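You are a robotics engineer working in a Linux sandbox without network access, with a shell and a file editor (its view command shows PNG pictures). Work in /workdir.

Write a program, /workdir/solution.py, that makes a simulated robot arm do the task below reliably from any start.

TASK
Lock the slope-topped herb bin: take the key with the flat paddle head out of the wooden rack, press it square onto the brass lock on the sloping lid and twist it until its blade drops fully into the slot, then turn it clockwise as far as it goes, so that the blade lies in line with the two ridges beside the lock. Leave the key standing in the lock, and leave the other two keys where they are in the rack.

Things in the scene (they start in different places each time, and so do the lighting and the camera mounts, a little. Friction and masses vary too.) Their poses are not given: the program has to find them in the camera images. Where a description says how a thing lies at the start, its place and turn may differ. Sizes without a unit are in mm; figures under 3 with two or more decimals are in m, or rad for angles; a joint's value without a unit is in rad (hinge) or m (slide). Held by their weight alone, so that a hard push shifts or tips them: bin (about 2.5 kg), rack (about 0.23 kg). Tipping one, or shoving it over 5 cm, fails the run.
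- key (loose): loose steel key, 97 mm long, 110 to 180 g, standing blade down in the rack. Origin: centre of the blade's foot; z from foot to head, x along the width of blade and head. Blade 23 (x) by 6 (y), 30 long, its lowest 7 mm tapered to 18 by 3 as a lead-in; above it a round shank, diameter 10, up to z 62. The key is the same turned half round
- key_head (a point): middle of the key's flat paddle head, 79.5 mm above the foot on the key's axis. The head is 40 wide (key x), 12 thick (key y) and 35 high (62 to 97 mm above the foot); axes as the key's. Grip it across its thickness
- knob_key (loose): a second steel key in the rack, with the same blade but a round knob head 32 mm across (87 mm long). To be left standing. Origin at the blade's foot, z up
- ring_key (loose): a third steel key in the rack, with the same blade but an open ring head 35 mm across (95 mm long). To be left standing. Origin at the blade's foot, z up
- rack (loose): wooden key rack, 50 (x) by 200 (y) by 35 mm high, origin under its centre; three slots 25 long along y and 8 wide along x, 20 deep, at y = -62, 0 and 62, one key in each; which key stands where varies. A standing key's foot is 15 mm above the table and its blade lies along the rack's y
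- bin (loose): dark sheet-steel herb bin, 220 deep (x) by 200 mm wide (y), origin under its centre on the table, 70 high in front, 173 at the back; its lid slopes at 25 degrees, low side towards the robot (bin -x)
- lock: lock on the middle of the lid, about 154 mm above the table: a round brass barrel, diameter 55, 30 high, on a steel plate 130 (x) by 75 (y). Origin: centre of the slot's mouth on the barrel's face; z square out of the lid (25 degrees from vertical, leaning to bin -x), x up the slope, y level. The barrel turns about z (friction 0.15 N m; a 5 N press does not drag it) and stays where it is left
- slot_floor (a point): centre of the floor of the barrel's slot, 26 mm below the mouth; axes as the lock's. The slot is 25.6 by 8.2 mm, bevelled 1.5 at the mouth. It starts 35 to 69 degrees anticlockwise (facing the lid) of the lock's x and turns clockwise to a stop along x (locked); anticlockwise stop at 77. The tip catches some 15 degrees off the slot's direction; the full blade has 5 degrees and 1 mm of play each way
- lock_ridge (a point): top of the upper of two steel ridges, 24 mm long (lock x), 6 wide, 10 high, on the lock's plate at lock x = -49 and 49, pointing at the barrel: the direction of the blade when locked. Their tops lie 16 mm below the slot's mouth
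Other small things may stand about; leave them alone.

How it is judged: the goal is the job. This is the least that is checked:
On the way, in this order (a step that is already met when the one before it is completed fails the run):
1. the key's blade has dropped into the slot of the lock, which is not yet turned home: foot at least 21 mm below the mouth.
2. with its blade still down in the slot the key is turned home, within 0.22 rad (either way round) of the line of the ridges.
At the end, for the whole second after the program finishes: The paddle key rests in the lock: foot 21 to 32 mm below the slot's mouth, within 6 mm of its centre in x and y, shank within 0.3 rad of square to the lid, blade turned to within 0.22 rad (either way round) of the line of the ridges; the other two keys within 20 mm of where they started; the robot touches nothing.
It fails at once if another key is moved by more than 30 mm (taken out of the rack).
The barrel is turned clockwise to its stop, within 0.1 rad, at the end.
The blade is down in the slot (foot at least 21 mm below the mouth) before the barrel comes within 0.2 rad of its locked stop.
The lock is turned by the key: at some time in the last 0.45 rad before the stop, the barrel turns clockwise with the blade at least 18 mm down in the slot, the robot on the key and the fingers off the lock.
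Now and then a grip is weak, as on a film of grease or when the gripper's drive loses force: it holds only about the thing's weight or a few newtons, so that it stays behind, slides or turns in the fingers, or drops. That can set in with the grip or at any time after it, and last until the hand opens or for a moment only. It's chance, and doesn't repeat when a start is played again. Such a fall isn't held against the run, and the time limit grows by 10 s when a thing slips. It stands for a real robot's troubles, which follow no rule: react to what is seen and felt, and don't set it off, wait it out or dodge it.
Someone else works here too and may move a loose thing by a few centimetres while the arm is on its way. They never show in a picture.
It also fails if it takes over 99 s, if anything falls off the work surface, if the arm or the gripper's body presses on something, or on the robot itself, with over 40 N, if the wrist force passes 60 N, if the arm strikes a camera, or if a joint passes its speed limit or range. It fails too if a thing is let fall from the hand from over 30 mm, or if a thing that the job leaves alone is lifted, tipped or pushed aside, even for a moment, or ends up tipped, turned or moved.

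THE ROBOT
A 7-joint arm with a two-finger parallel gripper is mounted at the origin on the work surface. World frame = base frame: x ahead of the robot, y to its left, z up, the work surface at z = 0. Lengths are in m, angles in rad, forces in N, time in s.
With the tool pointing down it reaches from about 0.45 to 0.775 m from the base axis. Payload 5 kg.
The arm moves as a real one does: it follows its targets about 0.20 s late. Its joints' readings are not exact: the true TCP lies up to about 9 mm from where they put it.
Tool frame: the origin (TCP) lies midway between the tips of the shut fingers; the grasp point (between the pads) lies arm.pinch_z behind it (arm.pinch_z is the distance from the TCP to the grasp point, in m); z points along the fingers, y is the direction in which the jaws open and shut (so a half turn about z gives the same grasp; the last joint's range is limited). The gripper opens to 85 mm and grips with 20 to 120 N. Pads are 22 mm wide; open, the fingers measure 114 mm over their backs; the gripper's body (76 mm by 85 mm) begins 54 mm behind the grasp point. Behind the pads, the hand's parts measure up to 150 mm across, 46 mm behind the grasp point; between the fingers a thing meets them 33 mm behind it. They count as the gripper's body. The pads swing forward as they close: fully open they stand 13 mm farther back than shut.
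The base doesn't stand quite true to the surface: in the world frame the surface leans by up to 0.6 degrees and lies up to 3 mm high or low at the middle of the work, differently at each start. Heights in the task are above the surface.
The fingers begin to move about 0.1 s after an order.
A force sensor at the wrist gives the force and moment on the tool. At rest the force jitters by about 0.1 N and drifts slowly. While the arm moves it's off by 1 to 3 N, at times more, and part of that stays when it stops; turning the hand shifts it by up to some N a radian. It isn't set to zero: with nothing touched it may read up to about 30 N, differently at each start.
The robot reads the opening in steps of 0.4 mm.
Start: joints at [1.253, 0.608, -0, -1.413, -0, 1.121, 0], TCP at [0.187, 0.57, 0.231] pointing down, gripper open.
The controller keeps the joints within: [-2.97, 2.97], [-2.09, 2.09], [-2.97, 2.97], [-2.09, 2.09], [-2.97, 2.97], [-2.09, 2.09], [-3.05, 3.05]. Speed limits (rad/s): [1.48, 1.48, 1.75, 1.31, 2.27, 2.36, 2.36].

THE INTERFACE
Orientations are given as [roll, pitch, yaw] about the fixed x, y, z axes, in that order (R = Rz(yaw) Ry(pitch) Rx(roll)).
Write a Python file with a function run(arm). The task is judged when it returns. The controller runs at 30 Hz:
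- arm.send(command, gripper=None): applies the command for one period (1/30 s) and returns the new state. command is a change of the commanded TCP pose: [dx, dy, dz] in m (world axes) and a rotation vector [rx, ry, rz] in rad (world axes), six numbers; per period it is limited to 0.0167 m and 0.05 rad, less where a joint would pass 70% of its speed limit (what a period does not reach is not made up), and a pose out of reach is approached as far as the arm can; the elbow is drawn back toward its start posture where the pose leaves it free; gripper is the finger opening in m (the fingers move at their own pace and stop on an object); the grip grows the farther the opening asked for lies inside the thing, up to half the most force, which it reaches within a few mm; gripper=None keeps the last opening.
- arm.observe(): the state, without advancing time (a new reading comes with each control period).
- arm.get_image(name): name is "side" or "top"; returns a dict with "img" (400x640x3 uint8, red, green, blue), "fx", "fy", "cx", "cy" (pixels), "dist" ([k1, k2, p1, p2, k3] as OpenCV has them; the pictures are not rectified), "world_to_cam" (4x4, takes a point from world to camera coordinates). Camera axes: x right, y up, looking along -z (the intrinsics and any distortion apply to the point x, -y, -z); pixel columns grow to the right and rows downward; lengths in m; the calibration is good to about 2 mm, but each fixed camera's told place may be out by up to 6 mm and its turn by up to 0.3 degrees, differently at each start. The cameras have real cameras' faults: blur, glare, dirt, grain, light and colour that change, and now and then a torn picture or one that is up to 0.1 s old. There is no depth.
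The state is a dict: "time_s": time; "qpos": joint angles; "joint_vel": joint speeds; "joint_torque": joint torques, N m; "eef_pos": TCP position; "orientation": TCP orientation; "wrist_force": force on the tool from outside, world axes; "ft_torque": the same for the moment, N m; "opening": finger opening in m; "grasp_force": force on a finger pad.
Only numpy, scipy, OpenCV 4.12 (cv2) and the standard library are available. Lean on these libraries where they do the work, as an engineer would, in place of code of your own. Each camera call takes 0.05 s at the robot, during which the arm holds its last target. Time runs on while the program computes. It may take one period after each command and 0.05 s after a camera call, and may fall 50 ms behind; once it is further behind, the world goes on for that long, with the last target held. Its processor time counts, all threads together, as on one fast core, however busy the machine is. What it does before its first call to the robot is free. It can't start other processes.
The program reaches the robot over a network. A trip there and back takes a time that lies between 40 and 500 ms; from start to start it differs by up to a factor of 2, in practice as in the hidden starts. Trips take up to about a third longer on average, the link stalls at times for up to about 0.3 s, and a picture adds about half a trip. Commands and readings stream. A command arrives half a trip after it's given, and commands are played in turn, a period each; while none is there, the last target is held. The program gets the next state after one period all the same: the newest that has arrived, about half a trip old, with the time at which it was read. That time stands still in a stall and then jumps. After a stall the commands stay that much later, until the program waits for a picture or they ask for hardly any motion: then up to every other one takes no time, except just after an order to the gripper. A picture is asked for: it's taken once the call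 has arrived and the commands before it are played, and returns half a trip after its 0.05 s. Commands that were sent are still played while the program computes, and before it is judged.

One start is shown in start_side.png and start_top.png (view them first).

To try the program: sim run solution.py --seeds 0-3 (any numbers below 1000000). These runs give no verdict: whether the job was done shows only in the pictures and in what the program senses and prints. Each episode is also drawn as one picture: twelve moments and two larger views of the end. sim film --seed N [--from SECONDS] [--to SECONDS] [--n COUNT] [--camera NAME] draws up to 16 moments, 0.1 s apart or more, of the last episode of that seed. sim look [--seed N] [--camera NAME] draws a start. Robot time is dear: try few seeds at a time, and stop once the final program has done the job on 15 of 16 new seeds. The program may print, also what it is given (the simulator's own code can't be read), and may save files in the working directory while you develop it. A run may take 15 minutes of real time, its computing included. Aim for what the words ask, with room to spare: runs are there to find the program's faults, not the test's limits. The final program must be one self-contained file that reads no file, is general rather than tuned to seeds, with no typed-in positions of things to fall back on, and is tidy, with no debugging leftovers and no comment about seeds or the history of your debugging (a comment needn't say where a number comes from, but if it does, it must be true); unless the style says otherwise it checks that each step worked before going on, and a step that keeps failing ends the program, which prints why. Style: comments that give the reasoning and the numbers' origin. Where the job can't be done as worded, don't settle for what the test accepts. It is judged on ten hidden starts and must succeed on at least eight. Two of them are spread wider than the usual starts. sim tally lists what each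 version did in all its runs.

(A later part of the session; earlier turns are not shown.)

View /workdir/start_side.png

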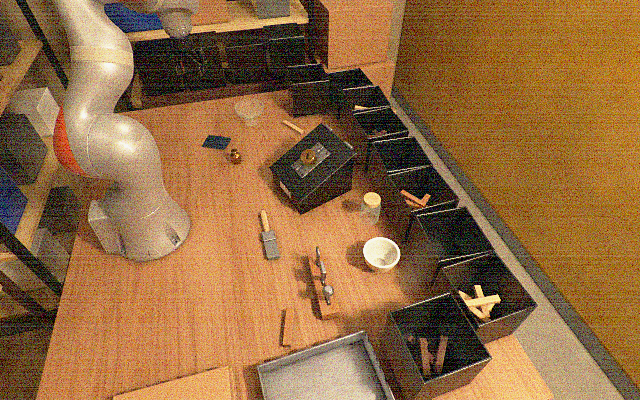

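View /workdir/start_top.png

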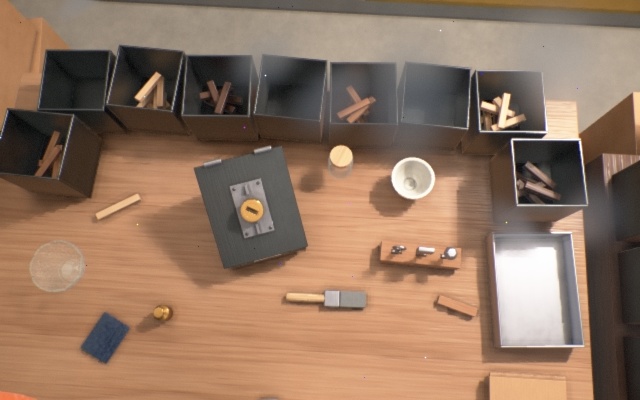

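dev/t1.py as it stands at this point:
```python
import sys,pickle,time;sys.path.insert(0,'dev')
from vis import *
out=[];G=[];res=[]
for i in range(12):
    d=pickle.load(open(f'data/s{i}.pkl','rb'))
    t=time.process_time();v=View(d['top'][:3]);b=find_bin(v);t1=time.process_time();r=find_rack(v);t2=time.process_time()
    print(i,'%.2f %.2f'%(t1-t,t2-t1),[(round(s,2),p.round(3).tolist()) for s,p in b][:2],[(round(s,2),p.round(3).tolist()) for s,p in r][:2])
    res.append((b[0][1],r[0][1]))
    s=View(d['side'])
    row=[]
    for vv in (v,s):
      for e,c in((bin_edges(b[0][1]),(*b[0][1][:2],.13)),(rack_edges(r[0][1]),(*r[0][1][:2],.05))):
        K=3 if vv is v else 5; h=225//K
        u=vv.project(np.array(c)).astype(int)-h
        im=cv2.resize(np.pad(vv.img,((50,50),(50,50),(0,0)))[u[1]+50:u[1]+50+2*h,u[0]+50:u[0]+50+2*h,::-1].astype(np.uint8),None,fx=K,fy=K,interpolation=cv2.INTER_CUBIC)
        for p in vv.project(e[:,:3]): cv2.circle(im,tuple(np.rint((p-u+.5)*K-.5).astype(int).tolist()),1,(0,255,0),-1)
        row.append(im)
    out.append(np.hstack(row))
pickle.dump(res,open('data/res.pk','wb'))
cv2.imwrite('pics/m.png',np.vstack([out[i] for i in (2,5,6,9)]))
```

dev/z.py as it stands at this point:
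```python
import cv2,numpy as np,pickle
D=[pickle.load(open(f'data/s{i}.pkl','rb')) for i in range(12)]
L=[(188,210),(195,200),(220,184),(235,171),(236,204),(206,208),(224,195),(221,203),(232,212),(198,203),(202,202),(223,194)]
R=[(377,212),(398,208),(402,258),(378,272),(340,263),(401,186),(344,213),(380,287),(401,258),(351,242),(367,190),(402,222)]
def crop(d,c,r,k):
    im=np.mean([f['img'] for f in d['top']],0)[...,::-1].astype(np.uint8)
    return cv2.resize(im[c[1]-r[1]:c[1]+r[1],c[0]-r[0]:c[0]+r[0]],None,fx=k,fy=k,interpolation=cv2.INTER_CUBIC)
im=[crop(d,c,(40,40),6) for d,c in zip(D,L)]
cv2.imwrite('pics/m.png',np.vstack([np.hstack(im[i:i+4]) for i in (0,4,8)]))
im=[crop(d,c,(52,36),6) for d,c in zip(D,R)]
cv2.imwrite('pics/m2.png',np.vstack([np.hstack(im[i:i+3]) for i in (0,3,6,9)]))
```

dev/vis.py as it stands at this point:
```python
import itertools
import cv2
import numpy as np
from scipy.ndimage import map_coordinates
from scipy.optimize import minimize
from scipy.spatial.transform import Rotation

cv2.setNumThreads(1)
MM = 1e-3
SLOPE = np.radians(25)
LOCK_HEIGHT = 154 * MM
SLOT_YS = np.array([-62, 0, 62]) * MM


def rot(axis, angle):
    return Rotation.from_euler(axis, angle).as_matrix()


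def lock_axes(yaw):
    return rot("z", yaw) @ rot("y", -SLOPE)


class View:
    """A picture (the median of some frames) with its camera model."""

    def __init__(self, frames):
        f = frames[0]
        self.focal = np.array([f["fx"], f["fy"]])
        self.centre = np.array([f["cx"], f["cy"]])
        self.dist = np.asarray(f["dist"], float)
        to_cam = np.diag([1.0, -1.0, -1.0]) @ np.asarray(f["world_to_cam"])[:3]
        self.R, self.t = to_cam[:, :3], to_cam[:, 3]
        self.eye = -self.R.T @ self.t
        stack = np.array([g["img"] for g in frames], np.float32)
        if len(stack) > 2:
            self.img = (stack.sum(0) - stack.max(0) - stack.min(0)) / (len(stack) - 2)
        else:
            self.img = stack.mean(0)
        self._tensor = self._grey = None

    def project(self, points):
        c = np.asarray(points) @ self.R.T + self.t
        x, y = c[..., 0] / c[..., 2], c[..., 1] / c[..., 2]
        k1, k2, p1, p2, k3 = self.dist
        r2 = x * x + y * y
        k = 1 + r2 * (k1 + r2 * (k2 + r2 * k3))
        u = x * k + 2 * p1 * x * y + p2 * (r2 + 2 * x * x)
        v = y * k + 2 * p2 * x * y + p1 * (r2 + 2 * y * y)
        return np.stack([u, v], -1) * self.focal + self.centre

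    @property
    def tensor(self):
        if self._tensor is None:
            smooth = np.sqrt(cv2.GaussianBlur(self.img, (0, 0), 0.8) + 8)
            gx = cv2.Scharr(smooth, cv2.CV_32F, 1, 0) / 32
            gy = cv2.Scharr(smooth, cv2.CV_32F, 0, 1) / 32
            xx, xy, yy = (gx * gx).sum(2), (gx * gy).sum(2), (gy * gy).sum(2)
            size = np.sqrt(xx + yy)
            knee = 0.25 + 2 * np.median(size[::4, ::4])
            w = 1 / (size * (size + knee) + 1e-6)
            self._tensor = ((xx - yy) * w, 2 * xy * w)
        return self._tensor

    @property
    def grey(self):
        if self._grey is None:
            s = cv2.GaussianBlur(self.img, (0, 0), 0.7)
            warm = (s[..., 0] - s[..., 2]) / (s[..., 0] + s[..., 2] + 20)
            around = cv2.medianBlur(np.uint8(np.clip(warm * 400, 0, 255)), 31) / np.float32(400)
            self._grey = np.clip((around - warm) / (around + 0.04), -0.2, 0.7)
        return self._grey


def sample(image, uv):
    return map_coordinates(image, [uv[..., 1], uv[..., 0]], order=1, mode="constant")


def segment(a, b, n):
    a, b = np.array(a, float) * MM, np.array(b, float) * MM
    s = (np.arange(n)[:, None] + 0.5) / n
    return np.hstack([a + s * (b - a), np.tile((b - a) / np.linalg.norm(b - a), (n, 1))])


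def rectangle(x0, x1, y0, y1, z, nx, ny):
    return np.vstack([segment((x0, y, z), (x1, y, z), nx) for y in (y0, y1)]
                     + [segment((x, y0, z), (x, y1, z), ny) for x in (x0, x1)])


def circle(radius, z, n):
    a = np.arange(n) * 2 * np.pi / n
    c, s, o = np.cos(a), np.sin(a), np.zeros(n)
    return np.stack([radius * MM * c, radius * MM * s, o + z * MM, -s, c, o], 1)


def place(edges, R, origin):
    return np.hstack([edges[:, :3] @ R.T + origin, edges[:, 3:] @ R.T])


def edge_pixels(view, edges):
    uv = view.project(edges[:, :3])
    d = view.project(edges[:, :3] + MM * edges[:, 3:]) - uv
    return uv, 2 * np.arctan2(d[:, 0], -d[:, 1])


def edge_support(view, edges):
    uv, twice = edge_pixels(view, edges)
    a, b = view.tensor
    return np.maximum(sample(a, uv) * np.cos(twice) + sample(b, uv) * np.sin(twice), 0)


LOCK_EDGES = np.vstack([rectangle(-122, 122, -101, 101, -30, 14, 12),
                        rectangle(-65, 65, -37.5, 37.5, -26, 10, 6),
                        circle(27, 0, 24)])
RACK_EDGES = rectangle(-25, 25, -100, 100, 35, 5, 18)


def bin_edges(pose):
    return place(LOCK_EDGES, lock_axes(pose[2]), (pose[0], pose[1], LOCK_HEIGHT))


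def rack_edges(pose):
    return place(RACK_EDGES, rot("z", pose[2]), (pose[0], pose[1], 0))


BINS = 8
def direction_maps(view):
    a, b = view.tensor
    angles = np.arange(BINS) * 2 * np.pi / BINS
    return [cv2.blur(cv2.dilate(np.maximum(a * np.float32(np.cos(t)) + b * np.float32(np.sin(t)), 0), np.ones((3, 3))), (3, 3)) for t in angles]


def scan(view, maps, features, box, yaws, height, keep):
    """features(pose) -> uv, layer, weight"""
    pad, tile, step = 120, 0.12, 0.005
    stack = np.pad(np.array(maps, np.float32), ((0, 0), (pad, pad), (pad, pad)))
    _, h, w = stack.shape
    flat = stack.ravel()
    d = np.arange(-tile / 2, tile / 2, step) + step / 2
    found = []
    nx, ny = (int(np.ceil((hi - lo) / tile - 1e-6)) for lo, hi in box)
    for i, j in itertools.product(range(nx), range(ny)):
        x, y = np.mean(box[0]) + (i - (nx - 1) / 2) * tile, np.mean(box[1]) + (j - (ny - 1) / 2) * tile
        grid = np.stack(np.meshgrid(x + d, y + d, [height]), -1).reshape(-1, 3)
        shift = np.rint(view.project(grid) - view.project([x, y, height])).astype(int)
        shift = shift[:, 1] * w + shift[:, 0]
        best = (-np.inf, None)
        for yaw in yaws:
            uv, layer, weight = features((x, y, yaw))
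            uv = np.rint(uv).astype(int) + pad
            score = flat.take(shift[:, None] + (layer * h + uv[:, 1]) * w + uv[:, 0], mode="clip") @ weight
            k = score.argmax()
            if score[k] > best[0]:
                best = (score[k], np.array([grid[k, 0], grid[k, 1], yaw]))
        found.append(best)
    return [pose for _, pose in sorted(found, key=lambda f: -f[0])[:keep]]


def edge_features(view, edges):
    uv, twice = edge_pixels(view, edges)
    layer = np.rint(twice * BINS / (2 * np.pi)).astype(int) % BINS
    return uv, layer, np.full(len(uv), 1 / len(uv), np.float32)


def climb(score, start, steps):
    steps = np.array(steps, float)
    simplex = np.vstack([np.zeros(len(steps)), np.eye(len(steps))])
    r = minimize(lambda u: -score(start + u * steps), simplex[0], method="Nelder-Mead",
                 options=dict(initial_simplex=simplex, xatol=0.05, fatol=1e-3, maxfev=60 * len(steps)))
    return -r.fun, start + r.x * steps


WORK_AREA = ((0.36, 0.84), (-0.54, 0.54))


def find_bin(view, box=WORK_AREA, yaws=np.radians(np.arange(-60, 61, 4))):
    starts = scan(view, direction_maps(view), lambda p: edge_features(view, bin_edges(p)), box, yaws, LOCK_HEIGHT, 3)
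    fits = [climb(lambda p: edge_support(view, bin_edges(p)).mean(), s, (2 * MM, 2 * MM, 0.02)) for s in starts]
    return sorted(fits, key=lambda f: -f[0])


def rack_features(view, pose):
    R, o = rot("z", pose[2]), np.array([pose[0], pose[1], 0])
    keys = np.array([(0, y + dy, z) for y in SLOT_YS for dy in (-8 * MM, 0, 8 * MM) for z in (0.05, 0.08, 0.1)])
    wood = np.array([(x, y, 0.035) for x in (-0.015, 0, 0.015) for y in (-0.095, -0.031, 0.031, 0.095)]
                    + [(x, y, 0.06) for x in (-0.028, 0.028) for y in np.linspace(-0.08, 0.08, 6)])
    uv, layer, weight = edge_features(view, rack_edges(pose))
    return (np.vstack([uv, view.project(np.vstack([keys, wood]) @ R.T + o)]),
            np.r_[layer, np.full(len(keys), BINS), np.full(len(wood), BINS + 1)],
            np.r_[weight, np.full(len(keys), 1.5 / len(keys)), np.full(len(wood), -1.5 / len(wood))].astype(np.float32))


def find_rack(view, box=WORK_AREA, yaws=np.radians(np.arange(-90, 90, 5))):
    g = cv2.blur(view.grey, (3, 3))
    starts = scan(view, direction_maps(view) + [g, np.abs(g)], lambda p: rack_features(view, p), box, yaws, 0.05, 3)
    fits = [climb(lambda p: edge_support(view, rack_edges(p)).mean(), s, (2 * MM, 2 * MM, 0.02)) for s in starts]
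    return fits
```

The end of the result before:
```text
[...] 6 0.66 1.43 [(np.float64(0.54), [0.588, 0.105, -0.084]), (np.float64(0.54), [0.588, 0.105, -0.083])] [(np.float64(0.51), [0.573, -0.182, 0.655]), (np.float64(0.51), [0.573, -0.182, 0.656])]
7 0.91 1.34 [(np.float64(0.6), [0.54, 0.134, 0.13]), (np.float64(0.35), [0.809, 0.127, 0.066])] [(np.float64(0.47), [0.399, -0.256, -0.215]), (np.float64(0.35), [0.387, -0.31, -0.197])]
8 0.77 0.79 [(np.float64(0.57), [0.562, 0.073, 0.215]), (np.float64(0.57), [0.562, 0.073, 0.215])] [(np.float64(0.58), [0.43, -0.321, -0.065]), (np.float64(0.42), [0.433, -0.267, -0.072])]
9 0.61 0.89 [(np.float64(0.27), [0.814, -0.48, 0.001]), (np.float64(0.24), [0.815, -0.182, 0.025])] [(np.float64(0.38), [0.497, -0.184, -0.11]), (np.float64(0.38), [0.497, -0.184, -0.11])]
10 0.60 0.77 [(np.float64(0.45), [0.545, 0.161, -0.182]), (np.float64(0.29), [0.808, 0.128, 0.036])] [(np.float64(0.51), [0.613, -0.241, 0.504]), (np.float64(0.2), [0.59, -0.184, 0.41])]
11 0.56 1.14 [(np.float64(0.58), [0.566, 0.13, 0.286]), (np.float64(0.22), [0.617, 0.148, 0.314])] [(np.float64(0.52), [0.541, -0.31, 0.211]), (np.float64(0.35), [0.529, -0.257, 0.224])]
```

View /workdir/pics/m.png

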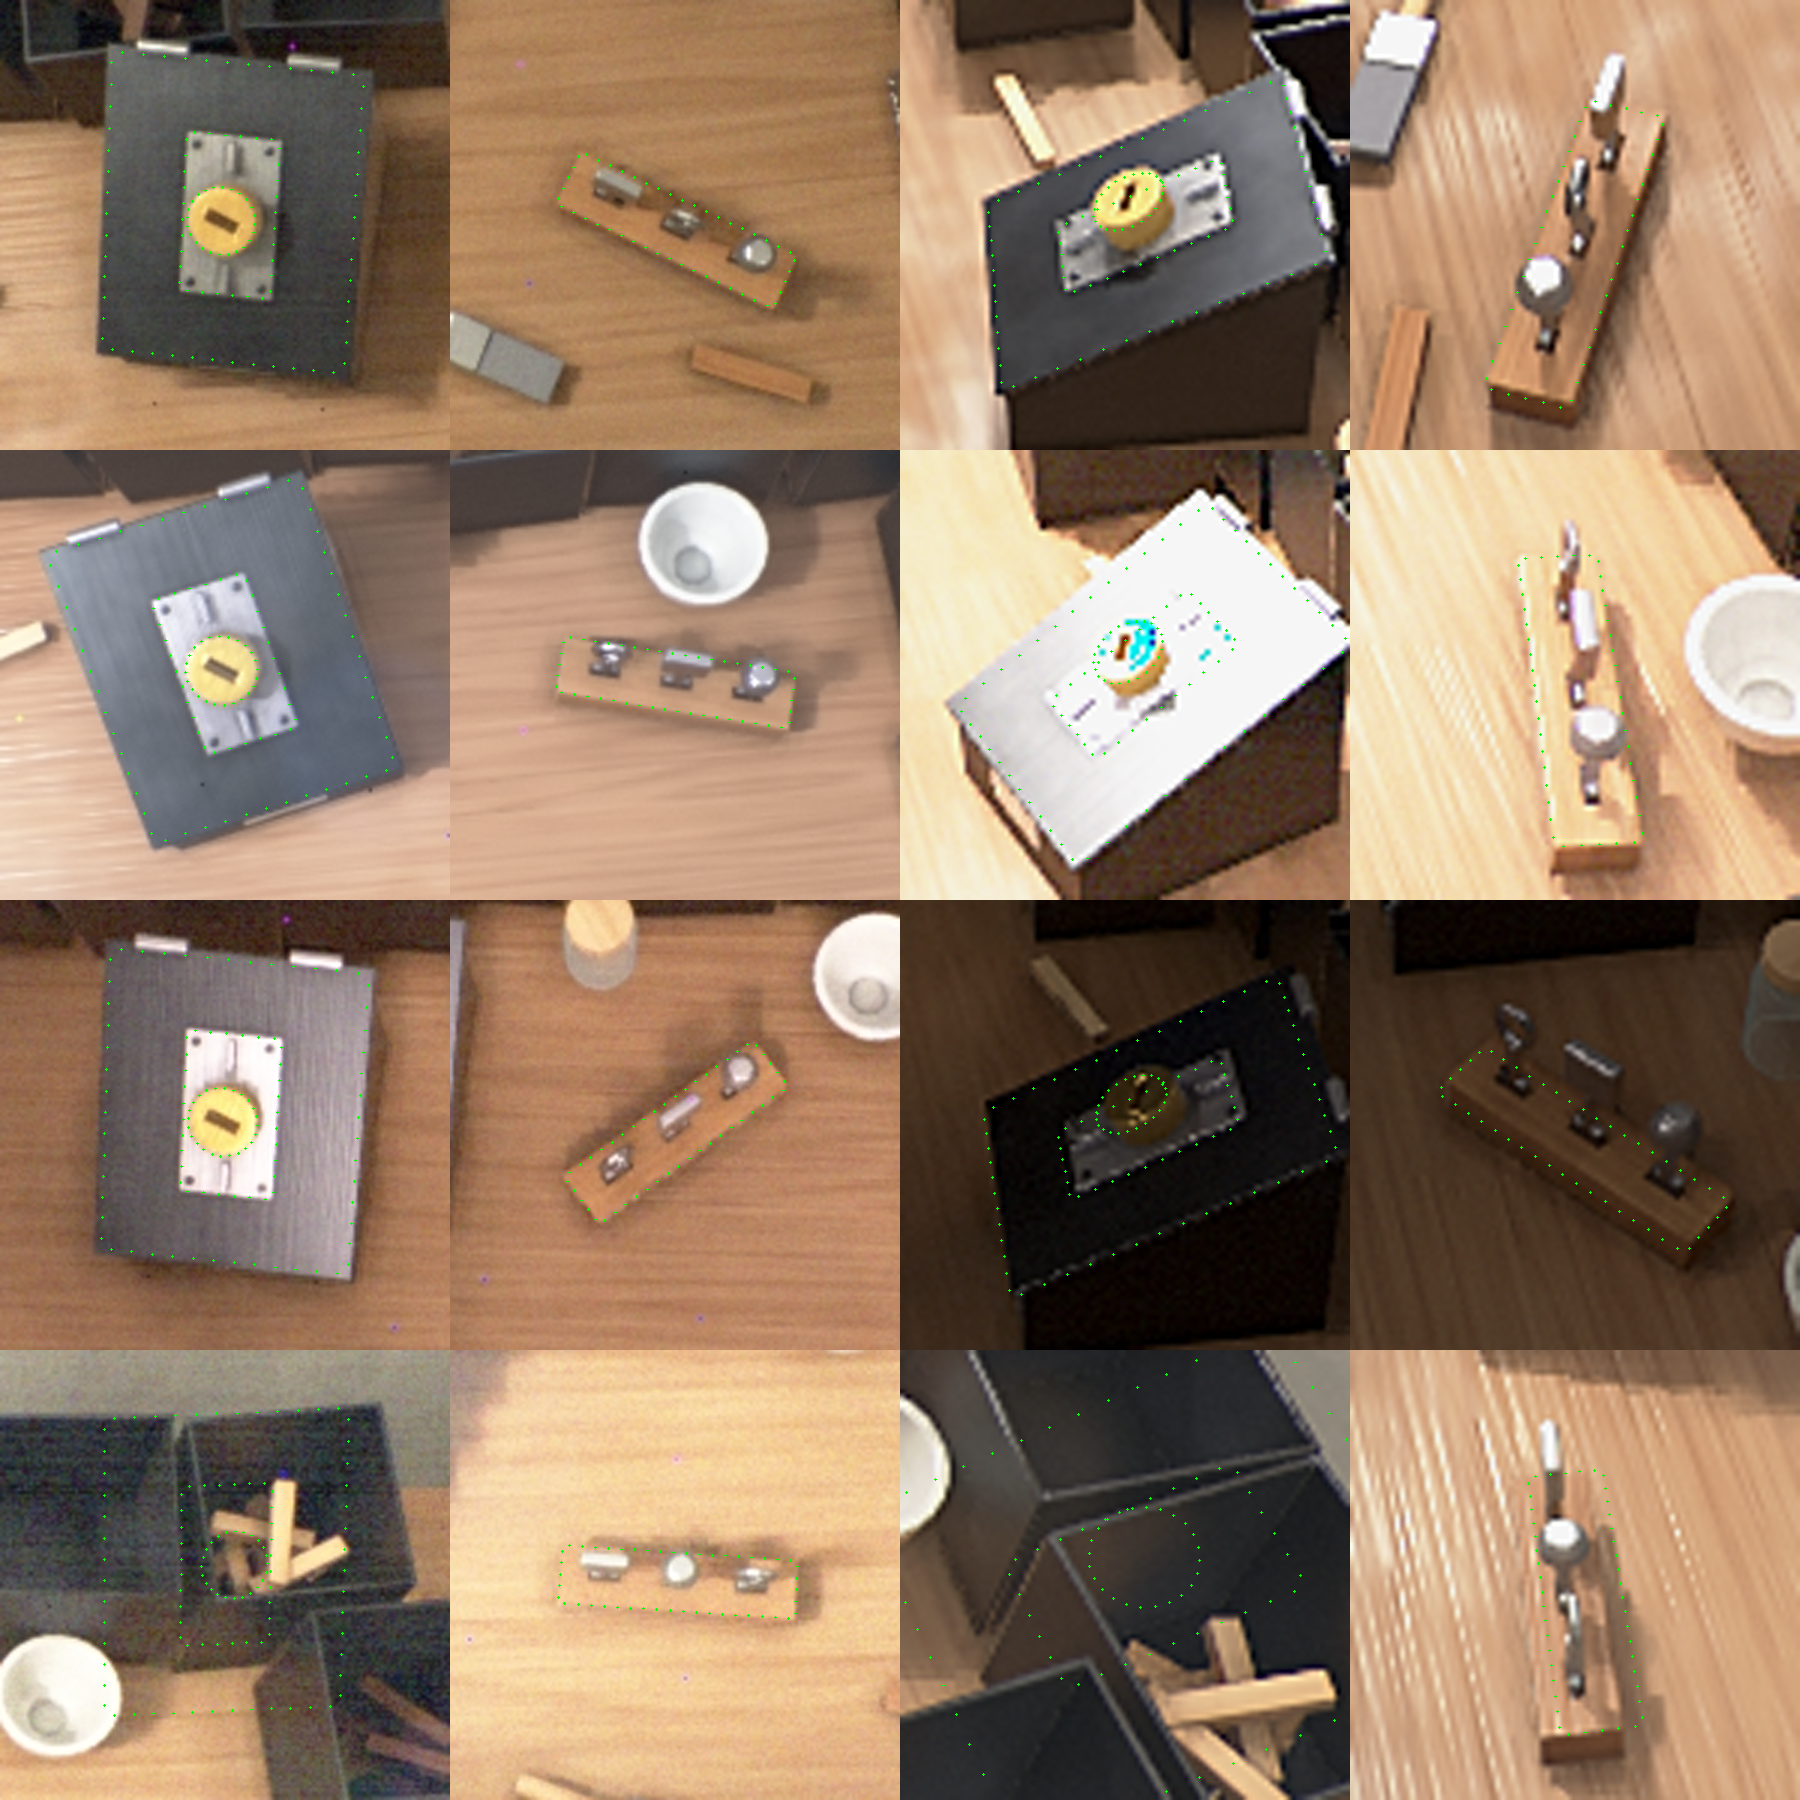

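```bash
cd /workdir; cat > dev/t2.py <<'E'
import sys,pickle,time;sys.path.insert(0,'dev')
from vis import *
res=pickle.load(open('data/res.pk','rb'))
inner=np.vstack([rectangle(-65, 65, -37.5, 37.5, -26, 10, 6),circle(27, 0, 24)])
acc={}
for i in range(12):
    if i in(9,):continue
    d=pickle.load(open(f'data/s{i}.pkl','rb'))
    for cam in('top','side'):
        v=View(d[cam])
        P=lambda e,p:place(e,lock_axes(p[2]),(p[0],p[1],LOCK_HEIGHT))
        st=res[i][0]
        if cam=='side': st=scan(v,direction_maps(v),lambda p:edge_features(v,P(inner,p)),((st[0]-.02,st[0]+.02),(st[1]-.02,st[1]+.02)),[st[2]],LOCK_HEIGHT,1)[0]
        s,p=climb(lambda p:edge_support(v,P(inner,p)).mean(),st,(.002,.002,.02))
        o=[]
        r=np.arange(-12,12,.5)
        for f in (lambda a:segment((-122-a,-90,-30),(-122-a,90,-30),30),lambda a:segment((122+a,-90,-30),(122+a,90,-30),30),lambda a:segment((-110,-101-a,-30),(110,-101-a,-30),30),lambda a:segment((-110,101+a,-30),(110,101+a,-30),30),lambda a:circle(27+a/3,0,40)):
            o.append(r[np.argmax([edge_support(v,P(f(a),p)).mean() for a in r])])
        acc.setdefault(cam,[]).append(o)
        print(i,cam,round(s,2),((p-res[i][0])*1000).round(1),np.array(o))
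for c in acc: print(c,np.median(acc[c],0))
E
python3 dev/t2.py
```

```text
0 top 0.65 [ -0.7   0.1 -25.7] [ 4.   3.   3.5  3.5 -4. ]
0 side 0.32 [ -4.7 -25.7 -52.8] [  2.    1.5 -12.  -10.    1. ]
1 top 0.67 [  0.3   0.1 -17.3] [ 3.5  2.   3.5  3.5 -5.5]
1 side 0.67 [  7.  -15.4 -28.2] [ 3.   0.5  5.5  4.  -4.5]
2 top 0.74 [-0.3 -0.8 -5.8] [11.   3.5  6.   5.   0.5]
2 side 0.65 [ 1.   4.2 10.2] [ 4.5 11.5  7.   3.  -5. ]
3 top 0.71 [  0.5  -0.1 -28.1] [5.  3.5 6.  4.  0.5]
3 side 0.63 [ 0.3 -5.8  3.2] [ 4.  -3.   6.   0.5  0. ]
4 top 0.75 [ 0.7  0.6 -9.2] [ 3.   1.   3.5  5.  -4. ]
4 side 0.57 [-2.1 -6.1 10.8] [5.  2.5 5.5 5.  2.5]
5 top 0.73 [-0.3 -0.5  0.4] [11.5  2.5  5.   4.5 -2.5]
5 side 0.32 [ -1.1   7.3 -19.4] [ 2.5 10.5  8.5  7.5 -0.5]
6 top 0.69 [  0.5   0.5 -15. ] [ 4.5  2.   4.   5.  -4.5]
6 side 0.57 [7.1 6.1 0.6] [4.5 1.5 7.5 5.  3.5]
7 top 0.76 [ 0.2 -0.5 -3.5] [ 3.5  1.5  7.   4.5 -2. ]
7 side 0.66 [-2.7  5.1  4.7] [4.  2.  6.5 3.5 1.5]
8 top 0.73 [0.5 0.1 3.9] [ 9.5  3.   3.5  4.5 -4. ]
8 side 0.69 [-0.4 -7.1 17.7] [ 3.   1.   4.5  3.5 -0.5]
10 top 0.39 [ 0.5  0.6 -5.3] [ 2.5  8.5  5.   3.5 -4.5]
10 side 0.67 [-4.1  8.6 19.4] [ 6.  11.   8.5  4.  -2.5]
11 top 0.63 [0.7 0.5 1.9] [11.5  1.5  2.5  2.5 -3.5]
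11 side 0.68 [8.8 1.3 5.9] [ 2.5  1.5  5.5  2.5 -3. ]
top [ 4.5  2.5  4.   4.5 -4. ]
side [ 4.   1.5  6.   3.5 -0.5]
```

```bash
cd /workdir; sed -i 's/rectangle(-122, 122, -101, 101, -30, 14, 12)/rectangle(-126, 124, -105, 105, -30, 14, 12)/; s/circle(27, 0, 24)/circle(26.5, 0, 24)/' dev/vis.py
cat >> dev/vis.py <<'E'


def find_slot(view, pose):
    """angle of slot, offset, contrast"""
    R, o = lock_axes(pose[2]), np.array([pose[0], pose[1], LOCK_HEIGHT])
    light = view.img[..., :2].mean(2)
    inside = np.array([(x, y, 0) for x in np.linspace(-12, 12, 11) for y in (-3, 0, 3)]) * MM
    outside = np.vstack([rectangle(-13, 13, -8, 8, 0, 11, 0)[:, :3], rectangle(-17, 17, -5, 5, 0, 0, 4)[:, :3]])

    def contrast(p):
        a, b = (sample(light, view.project((q @ rot("z", p[2]).T + (p[0], p[1], 0)) @ R.T + o)).mean() for q in (inside, outside))
        return (b - a) / (b + 1)
    start = max((np.array([0, 0, a]) for a in np.radians(np.arange(-40, 140, 10))), key=contrast)
    return climb(contrast, start, (MM, MM, 0.08))


def head_scores(view, pose):
    R, o = rot("z", pose[2]), np.array([pose[0], pose[1], 0])
    paddle = rectangle(-6, 6, -20, 20, 111, 2, 10)
    body = np.array([(x, y, z) for x in (-3, 3) for y in (-17, -14, 14, 17) for z in (90, 108)]) * MM
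    out = np.zeros((3, 4))
    for i, y in enumerate(SLOT_YS):
        c = o + R @ (0, y, 0.086)
        look = (view.eye - c) / np.linalg.norm(view.eye - c)
        ball = place(circle(15.5, 0, 20), Rotation.align_vectors([look], [(0, 0, 1)])[0].as_matrix(), c)
        shifts = [R @ (dx * MM, dy * MM, 0) for dx in range(-10, 11, 2) for dy in (-4, -2, 0, 2, 4)]
        pe = place(paddle, R, o + R @ (0, y, 0)); pb = body @ R.T + o + R @ (0, y, 0)
        disc = c + 0.75 * (ball[:, :3] - c)
        s = np.array([(edge_support(view, pe + np.r_[d, 0, 0, 0]).mean(), np.sort(sample(view.grey, view.project(pb + d)))[:8].mean(),
                       edge_support(view, ball + np.r_[d, 0, 0, 0]).mean(), np.sort(sample(view.grey, view.project(disc + d)))[:10].mean()) for d in shifts])
        a, b = (s[:, 0] + s[:, 1]).argmax(), (s[:, 2] + s[:, 3]).argmax()
        out[i] = s[a, 0], s[a, 1], s[b, 2], s[b, 3]
    return out
E
cat > dev/t3.py <<'E'
import sys,pickle,time;sys.path.insert(0,'dev')
from vis import *
np.set_printoptions(precision=2,suppress=True,linewidth=160)
truth='PKR KPR PRK KPR KPR RPK RPK RPK KRP PKR PKR KPR'.split()
res=[]
for i in range(12):
    d=pickle.load(open(f'data/s{i}.pkl','rb'))
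    v=View(d['top'][:3]);b=find_bin(v);r=find_rack(v)[0][1]
    res.append((b[0][1],r))
    c,p=find_slot(v,b[0][1])
    print(i,[round(float(x[0]),2) for x in b],'slot %.2f'%c,p[:2]*1000,np.degrees(p[2]).round(1),truth[i][::-1])
    h=head_scores(v,r);print('   P',h[:,0],h[:,1],'K',h[:,2],h[:,3])
    s=View(d['side'][:3]);r2=find_rack(s,((r[0]-.02,r[0]+.02),(r[1]-.02,r[1]+.02)),[r[2]])[0]
    h=head_scores(s,r2[1]);print('   P',h[:,0],h[:,1],'K',h[:,2],h[:,3],round(r2[0],2),(r2[1]-r)*1000)
pickle.dump(res,open('data/res.pk','wb'))
E
python3 dev/t3.py
```

```text
0 [0.59, 0.59, 0.28] slot 0.39 [-0.24  0.34] 52.2 RKP
   P [0.32 0.3  0.58] [0.13 0.14 0.52] K [0.27 0.42 0.39] [0.19 0.58 0.25]
   P [0.3  0.23 0.59] [0.05 0.14 0.17] K [0.28 0.51 0.21] [-0.07  0.52  0.01] 0.55 [ -6.56  -2.34 -15.96]
1 [0.66, 0.66, 0.33] slot 0.48 [0.08 0.07] 46.6 RPK
   P [0.31 0.64 0.18] [0.06 0.54 0.15] K [0.3  0.34 0.45] [0.1  0.31 0.64]
   P [0.3  0.62 0.2 ] [0.01 0.22 0.15] K [0.17 0.2  0.49] [0.1  0.06 0.58] 0.5 [  5.94 -14.2    0.34]
2 [0.63, 0.31, 0.26] slot 0.50 [-0.29  0.55] 68.8 KRP
   P [0.23 0.24 0.52] [0.07 0.01 0.4 ] K [0.45 0.42 0.33] [0.5  0.13 0.14]
   P [0.28 0.38 0.63] [ 0.06 -0.07  0.19] K [0.47 0.33 0.13] [ 0.47 -0.16 -0.01] 0.54 [ 2.37  3.97 13.69]
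3 [0.64, 0.34, 0.34] slot 0.40 [-0.69  0.73] 58.8 RPK
   P [0.27 0.54 0.14] [0.08 0.53 0.12] K [0.18 0.19 0.41] [0.04 0.08 0.53]
   P [0.29 0.64 0.15] [0.17 0.27 0.06] K [0.21 0.16 0.52] [-0.02 -0.05  0.19] 0.41 [ 1.08 -0.31 -1.99]
4 [0.68, 0.3, 0.3] slot 0.48 [-0.06 -0.22] 37.4 RPK
   P [0.43 0.54 0.26] [-0.08  0.48 -0.04] K [0.31 0.33 0.48] [-0.03  0.13  0.44]
   P [0.24 0.5  0.12] [0.04 0.25 0.07] K [0.13 0.08 0.45] [0.05 0.09 0.31] 0.39 [-1.43 -4.41  3.26]
5 [0.65, 0.28, 0.26] slot 0.42 [0.32 0.45] 45.3 KPR
   P [0.15 0.62 0.34] [0.18 0.5  0.07] K [0.44 0.36 0.36] [0.66 0.37 0.38]
   P [0.31 0.54 0.21] [0.05 0.2  0.01] K [0.45 0.19 0.17] [ 0.4  -0.17 -0.02] 0.5 [-1.4   0.77  4.76]
6 [0.64, 0.64, 0.25] slot 0.46 [-0.13 -0.5 ] 69.0 KPR
   P [0.17 0.6  0.2 ] [0.13 0.44 0.03] K [0.38 0.27 0.36] [0.45 0.17 0.07]
   P [0.14 0.61 0.23] [0.09 0.17 0.03] K [0.41 0.21 0.35] [0.54 0.21 0.21] 0.45 [ 5.58  7.06 -6.97]
7 [0.68, 0.32, 0.29] slot 0.49 [-0.89  0.53] 36.4 KPR
   P [0.15 0.58 0.21] [0.12 0.47 0.04] K [0.43 0.37 0.39] [0.44 0.11 0.13]
   P [0.3  0.54 0.33] [0.32 0.38 0.03] K [0.5  0.19 0.21] [ 0.52 -0.04 -0.08] 0.46 [-1.26  3.72 16.12]
8 [0.63, 0.63, 0.28] slot 0.46 [-0.43 -0.31] 52.6 PRK
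   P [0.61 0.48 0.34] [0.52 0.02 0.05] K [0.32 0.35 0.39] [0.17 0.11 0.54]
   P [0.61 0.37 0.25] [0.49 0.39 0.21] K [0.23 0.23 0.43] [-0.   -0.02  0.55] 0.58 [-0.22 -0.97 -1.81]
9 [0.35, 0.25, 0.23] slot 0.21 [-0.58  0.46] 47.9 RKP
   P [0.2  0.14 0.56] [0.08 0.06 0.43] K [0.34 0.43 0.35] [0.18 0.52 0.22]
   P [0.32 0.39 0.55] [0.21 0.15 0.35] K [0.16 0.44 0.06] [-0.05  0.43  0.05] 0.4 [-10.81   2.38  -9.77]
10 [0.53, 0.28, 0.27] slot 0.42 [-0.05 -0.05] 58.2 RKP
   P [0.26 0.23 0.57] [0.01 0.17 0.47] K [0.27 0.46 0.33] [0.02 0.56 0.15]
   P [0.29 0.18 0.54] [0.11 0.14 0.14] K [0.33 0.46 0.19] [0.26 0.54 0.14] 0.45 [-4.68  6.61 -3.87]
11 [0.6, 0.28, 0.23] slot 0.34 [ 0.65 -0.21] 66.6 RPK
   P [0.24 0.62 0.23] [0.04 0.45 0.18] K [0.22 0.23 0.38] [0.13 0.25 0.63]
   P [0.31 0.63 0.21] [-0.06  0.33  0.07] K [0.22 0.19 0.38] [0.11 0.19 0.36] 0.41 [ 8.23 -1.41 35.47]
```

```bash
cd /workdir; cat > dev/mot.py <<'E'
import pickle
DT=1/30
class Hand:
    def __init__(s,arm):
        s.arm=arm; s.st=arm.observe(); s.p=s.st['eef_pos'].copy(); s.R=Rotation.from_euler('xyz',s.st['orientation']).as_matrix(); s.log=[]; s.pics={}; s.tag=''
    def step(s,p=None,R=None,g=None):
        p=s.p if p is None else p; R=s.R if R is None else R
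        s.st=s.arm.send(np.r_[p-s.p,Rotation.from_matrix(R@s.R.T).as_rotvec()],g); s.p=np.array(p); s.R=R
        s.log.append(dict(s.st,cp=s.p,cR=R,tag=s.tag,g=g))
    def wait(s,t,g=None):
        for i in range(int(t*30)): s.step(g=g)
    def move(s,p,R=None,v=.25,w=.8):
        R=s.R if R is None else R; p0,R0=s.p,s.R; rv=Rotation.from_matrix(R@R0.T).as_rotvec()
        T=max(1.5*np.linalg.norm(p-p0)/v,1.5*np.linalg.norm(rv)/w,.4); n=int(T*30)
        for i in range(1,n+1):
            u=i/n;u=u*u*(3-2*u); s.step(p0+u*(p-p0),Rotation.from_rotvec(u*rv).as_matrix()@R0)
    def snap(s,name,n=2):
        s.pics[name]={c:[s.arm.get_image(c) for i in range(n)] for c in('top','side')}; s.step(); s.pics[name]['st']=s.st; s.pics[name]['c']=(s.p,s.R)
    def touch(s,d,dist,v,thr):
        s.wait(.8); f0=np.mean([l['wrist_force'] for l in s.log[-5:]],0)
        for i in range(int(dist/v*30)):
            s.step(s.p+d*v*DT)
            if -(s.st['wrist_force']-f0)@d>thr: break
        s.wait(1.0); print(s.tag,i*v*DT,s.st['wrist_force']-f0)
def run(arm):
    h=Hand(arm)
    try: go(h,arm)
    finally: pickle.dump((h.log,h.pics),open('/workdir/data/ex_%.3f.pk'%h.pics['start']['top'][0]['world_to_cam'][0,3],'wb'))
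FLIP=np.diag([1.,-1,-1])
def go(h,arm):
    h.snap('start',3); v=View(h.pics['start']['top'])
    b=find_bin(v)[0][1]; r=find_rack(v)[0][1]; hs=head_scores(v,r); k=(hs[:,0]+hs[:,1]).argmax(); sl=find_slot(v,b)[1]
    key=np.r_[r[:2],.0945]+rot('z',r[2])@(0,SLOT_YS[k],0); Rk=rot('z',r[2]+np.pi/2)@FLIP
    h.tag='go'
    h.move(np.array([.45,.35,.33]),v=.4);h.move(np.array([.55,0,.33]),Rk,v=.4)
    h.move(key+(0,0,.15),Rk);h.wait(.8);h.snap('high')
    h.move(key+(0,0,.03),Rk);h.wait(.8);h.snap('hover85')
    h.wait(1.2,g=.045);h.snap('hover45');h.wait(1.2,g=0);h.snap('hover0');h.wait(1.2,g=.05)
    h.tag='down';h.move(key+(0,0,-.012),Rk,v=.08);h.wait(.8);h.snap('down')
    h.tag='close'
    for g in np.arange(.05,.008,-.0005): h.step(g=g)
    h.wait(1.0);h.wait(1,g=0);h.snap('grip')
    h.tag='lift';h.move(h.p+(0,0,.05),v=.06);h.wait(1);h.snap('lift');h.move(h.p+(0,0,.17));h.wait(1);h.snap('up')
    L=lock_axes(b[2]);o=np.r_[b[:2],LOCK_HEIGHT];Rl=L@rot('z',sl[2]);reach=.0795-.012
    h.tag='carry';h.move(o+L[:,2]*(reach+.06),Rl@FLIP);h.wait(1);h.snap('lock60')
    h.move(o+L[:,2]*(reach+.015)+Rl[:,1]*.016);h.wait(.8);h.snap('lock15')
    h.tag='face';h.touch(-L[:,2],.03,.006,3);h.snap('face');pf=h.p.copy()
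    h.tag='x';h.move(pf+L[:,2]*.01);h.move(h.p+Rl[:,1]*.03);h.move(h.p-L[:,2]*.018,v=.04)
    h.tag='flat';h.touch(-Rl[:,1],.03,.006,2.5);h.snap('flat')
    h.tag='x';h.move(h.p+Rl[:,1]*.004);h.move(h.p+L[:,2]*.02);h.move(pf-Rl[:,1]*.016-Rl[:,0]*.054+L[:,2]*.012);h.move(h.p-L[:,2]*.02,v=.04)
    h.tag='edge';h.touch(Rl[:,0],.03,.006,2.5);h.snap('edge')
E
cat dev/vis.py dev/mot.py > dev/ex.py; sim run dev/ex.py --seeds 1-2; ls data pics
```

```text
seed 1: ran (60.24 s, 0.65 s of it while the program computed)
  peaks (forces smoothed over 0.04 s; joint_speed as a share of its limit): {'wrist_N': 41.77, 'joint_speed': 0.58}
  printed:
    face 0.0184 [-15.75934025  -4.65612908  39.84219684]
    flat 0.0208 [-4.60721102  2.71882373 -2.89187917]
    edge 0.0268 [-1.8314417  -4.91419693 -2.4965842 ]
seed 2: ran (56.64 s, 1.49 s of it while the program computed)
  peaks (forces smoothed over 0.04 s; joint_speed as a share of its limit): {'wrist_N': 37.42, 'joint_speed': 0.42}
  printed:
    face 0.011000000000000001 [-11.77501905  -0.64730537  36.94704923]
    flat 0.0098 [-3.10693975  2.5025383  -2.62074466]
    edge 0.017 [-2.16973958 -3.77445445 -1.47585118]
seed 1 drawn, picture: /workdir/pics/film_14_1.png
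seed 2 drawn, picture: /workdir/pics/film_14_2.png
2 run
data:
ex_-0.078.pk
ex_-0.096.pk
res.pk
s0.pkl
s1.pkl
s10.pkl
s11.pkl
s2.pkl
s3.pkl
s4.pkl
s5.pkl
s6.pkl
s7.pkl
s8.pkl
s9.pkl

pics:
film_14_1.png
film_14_2.png
look_1.png
look_2.png
look_3.png
look_4.png
look_5.png
look_6.png
m.png
m2.png
```

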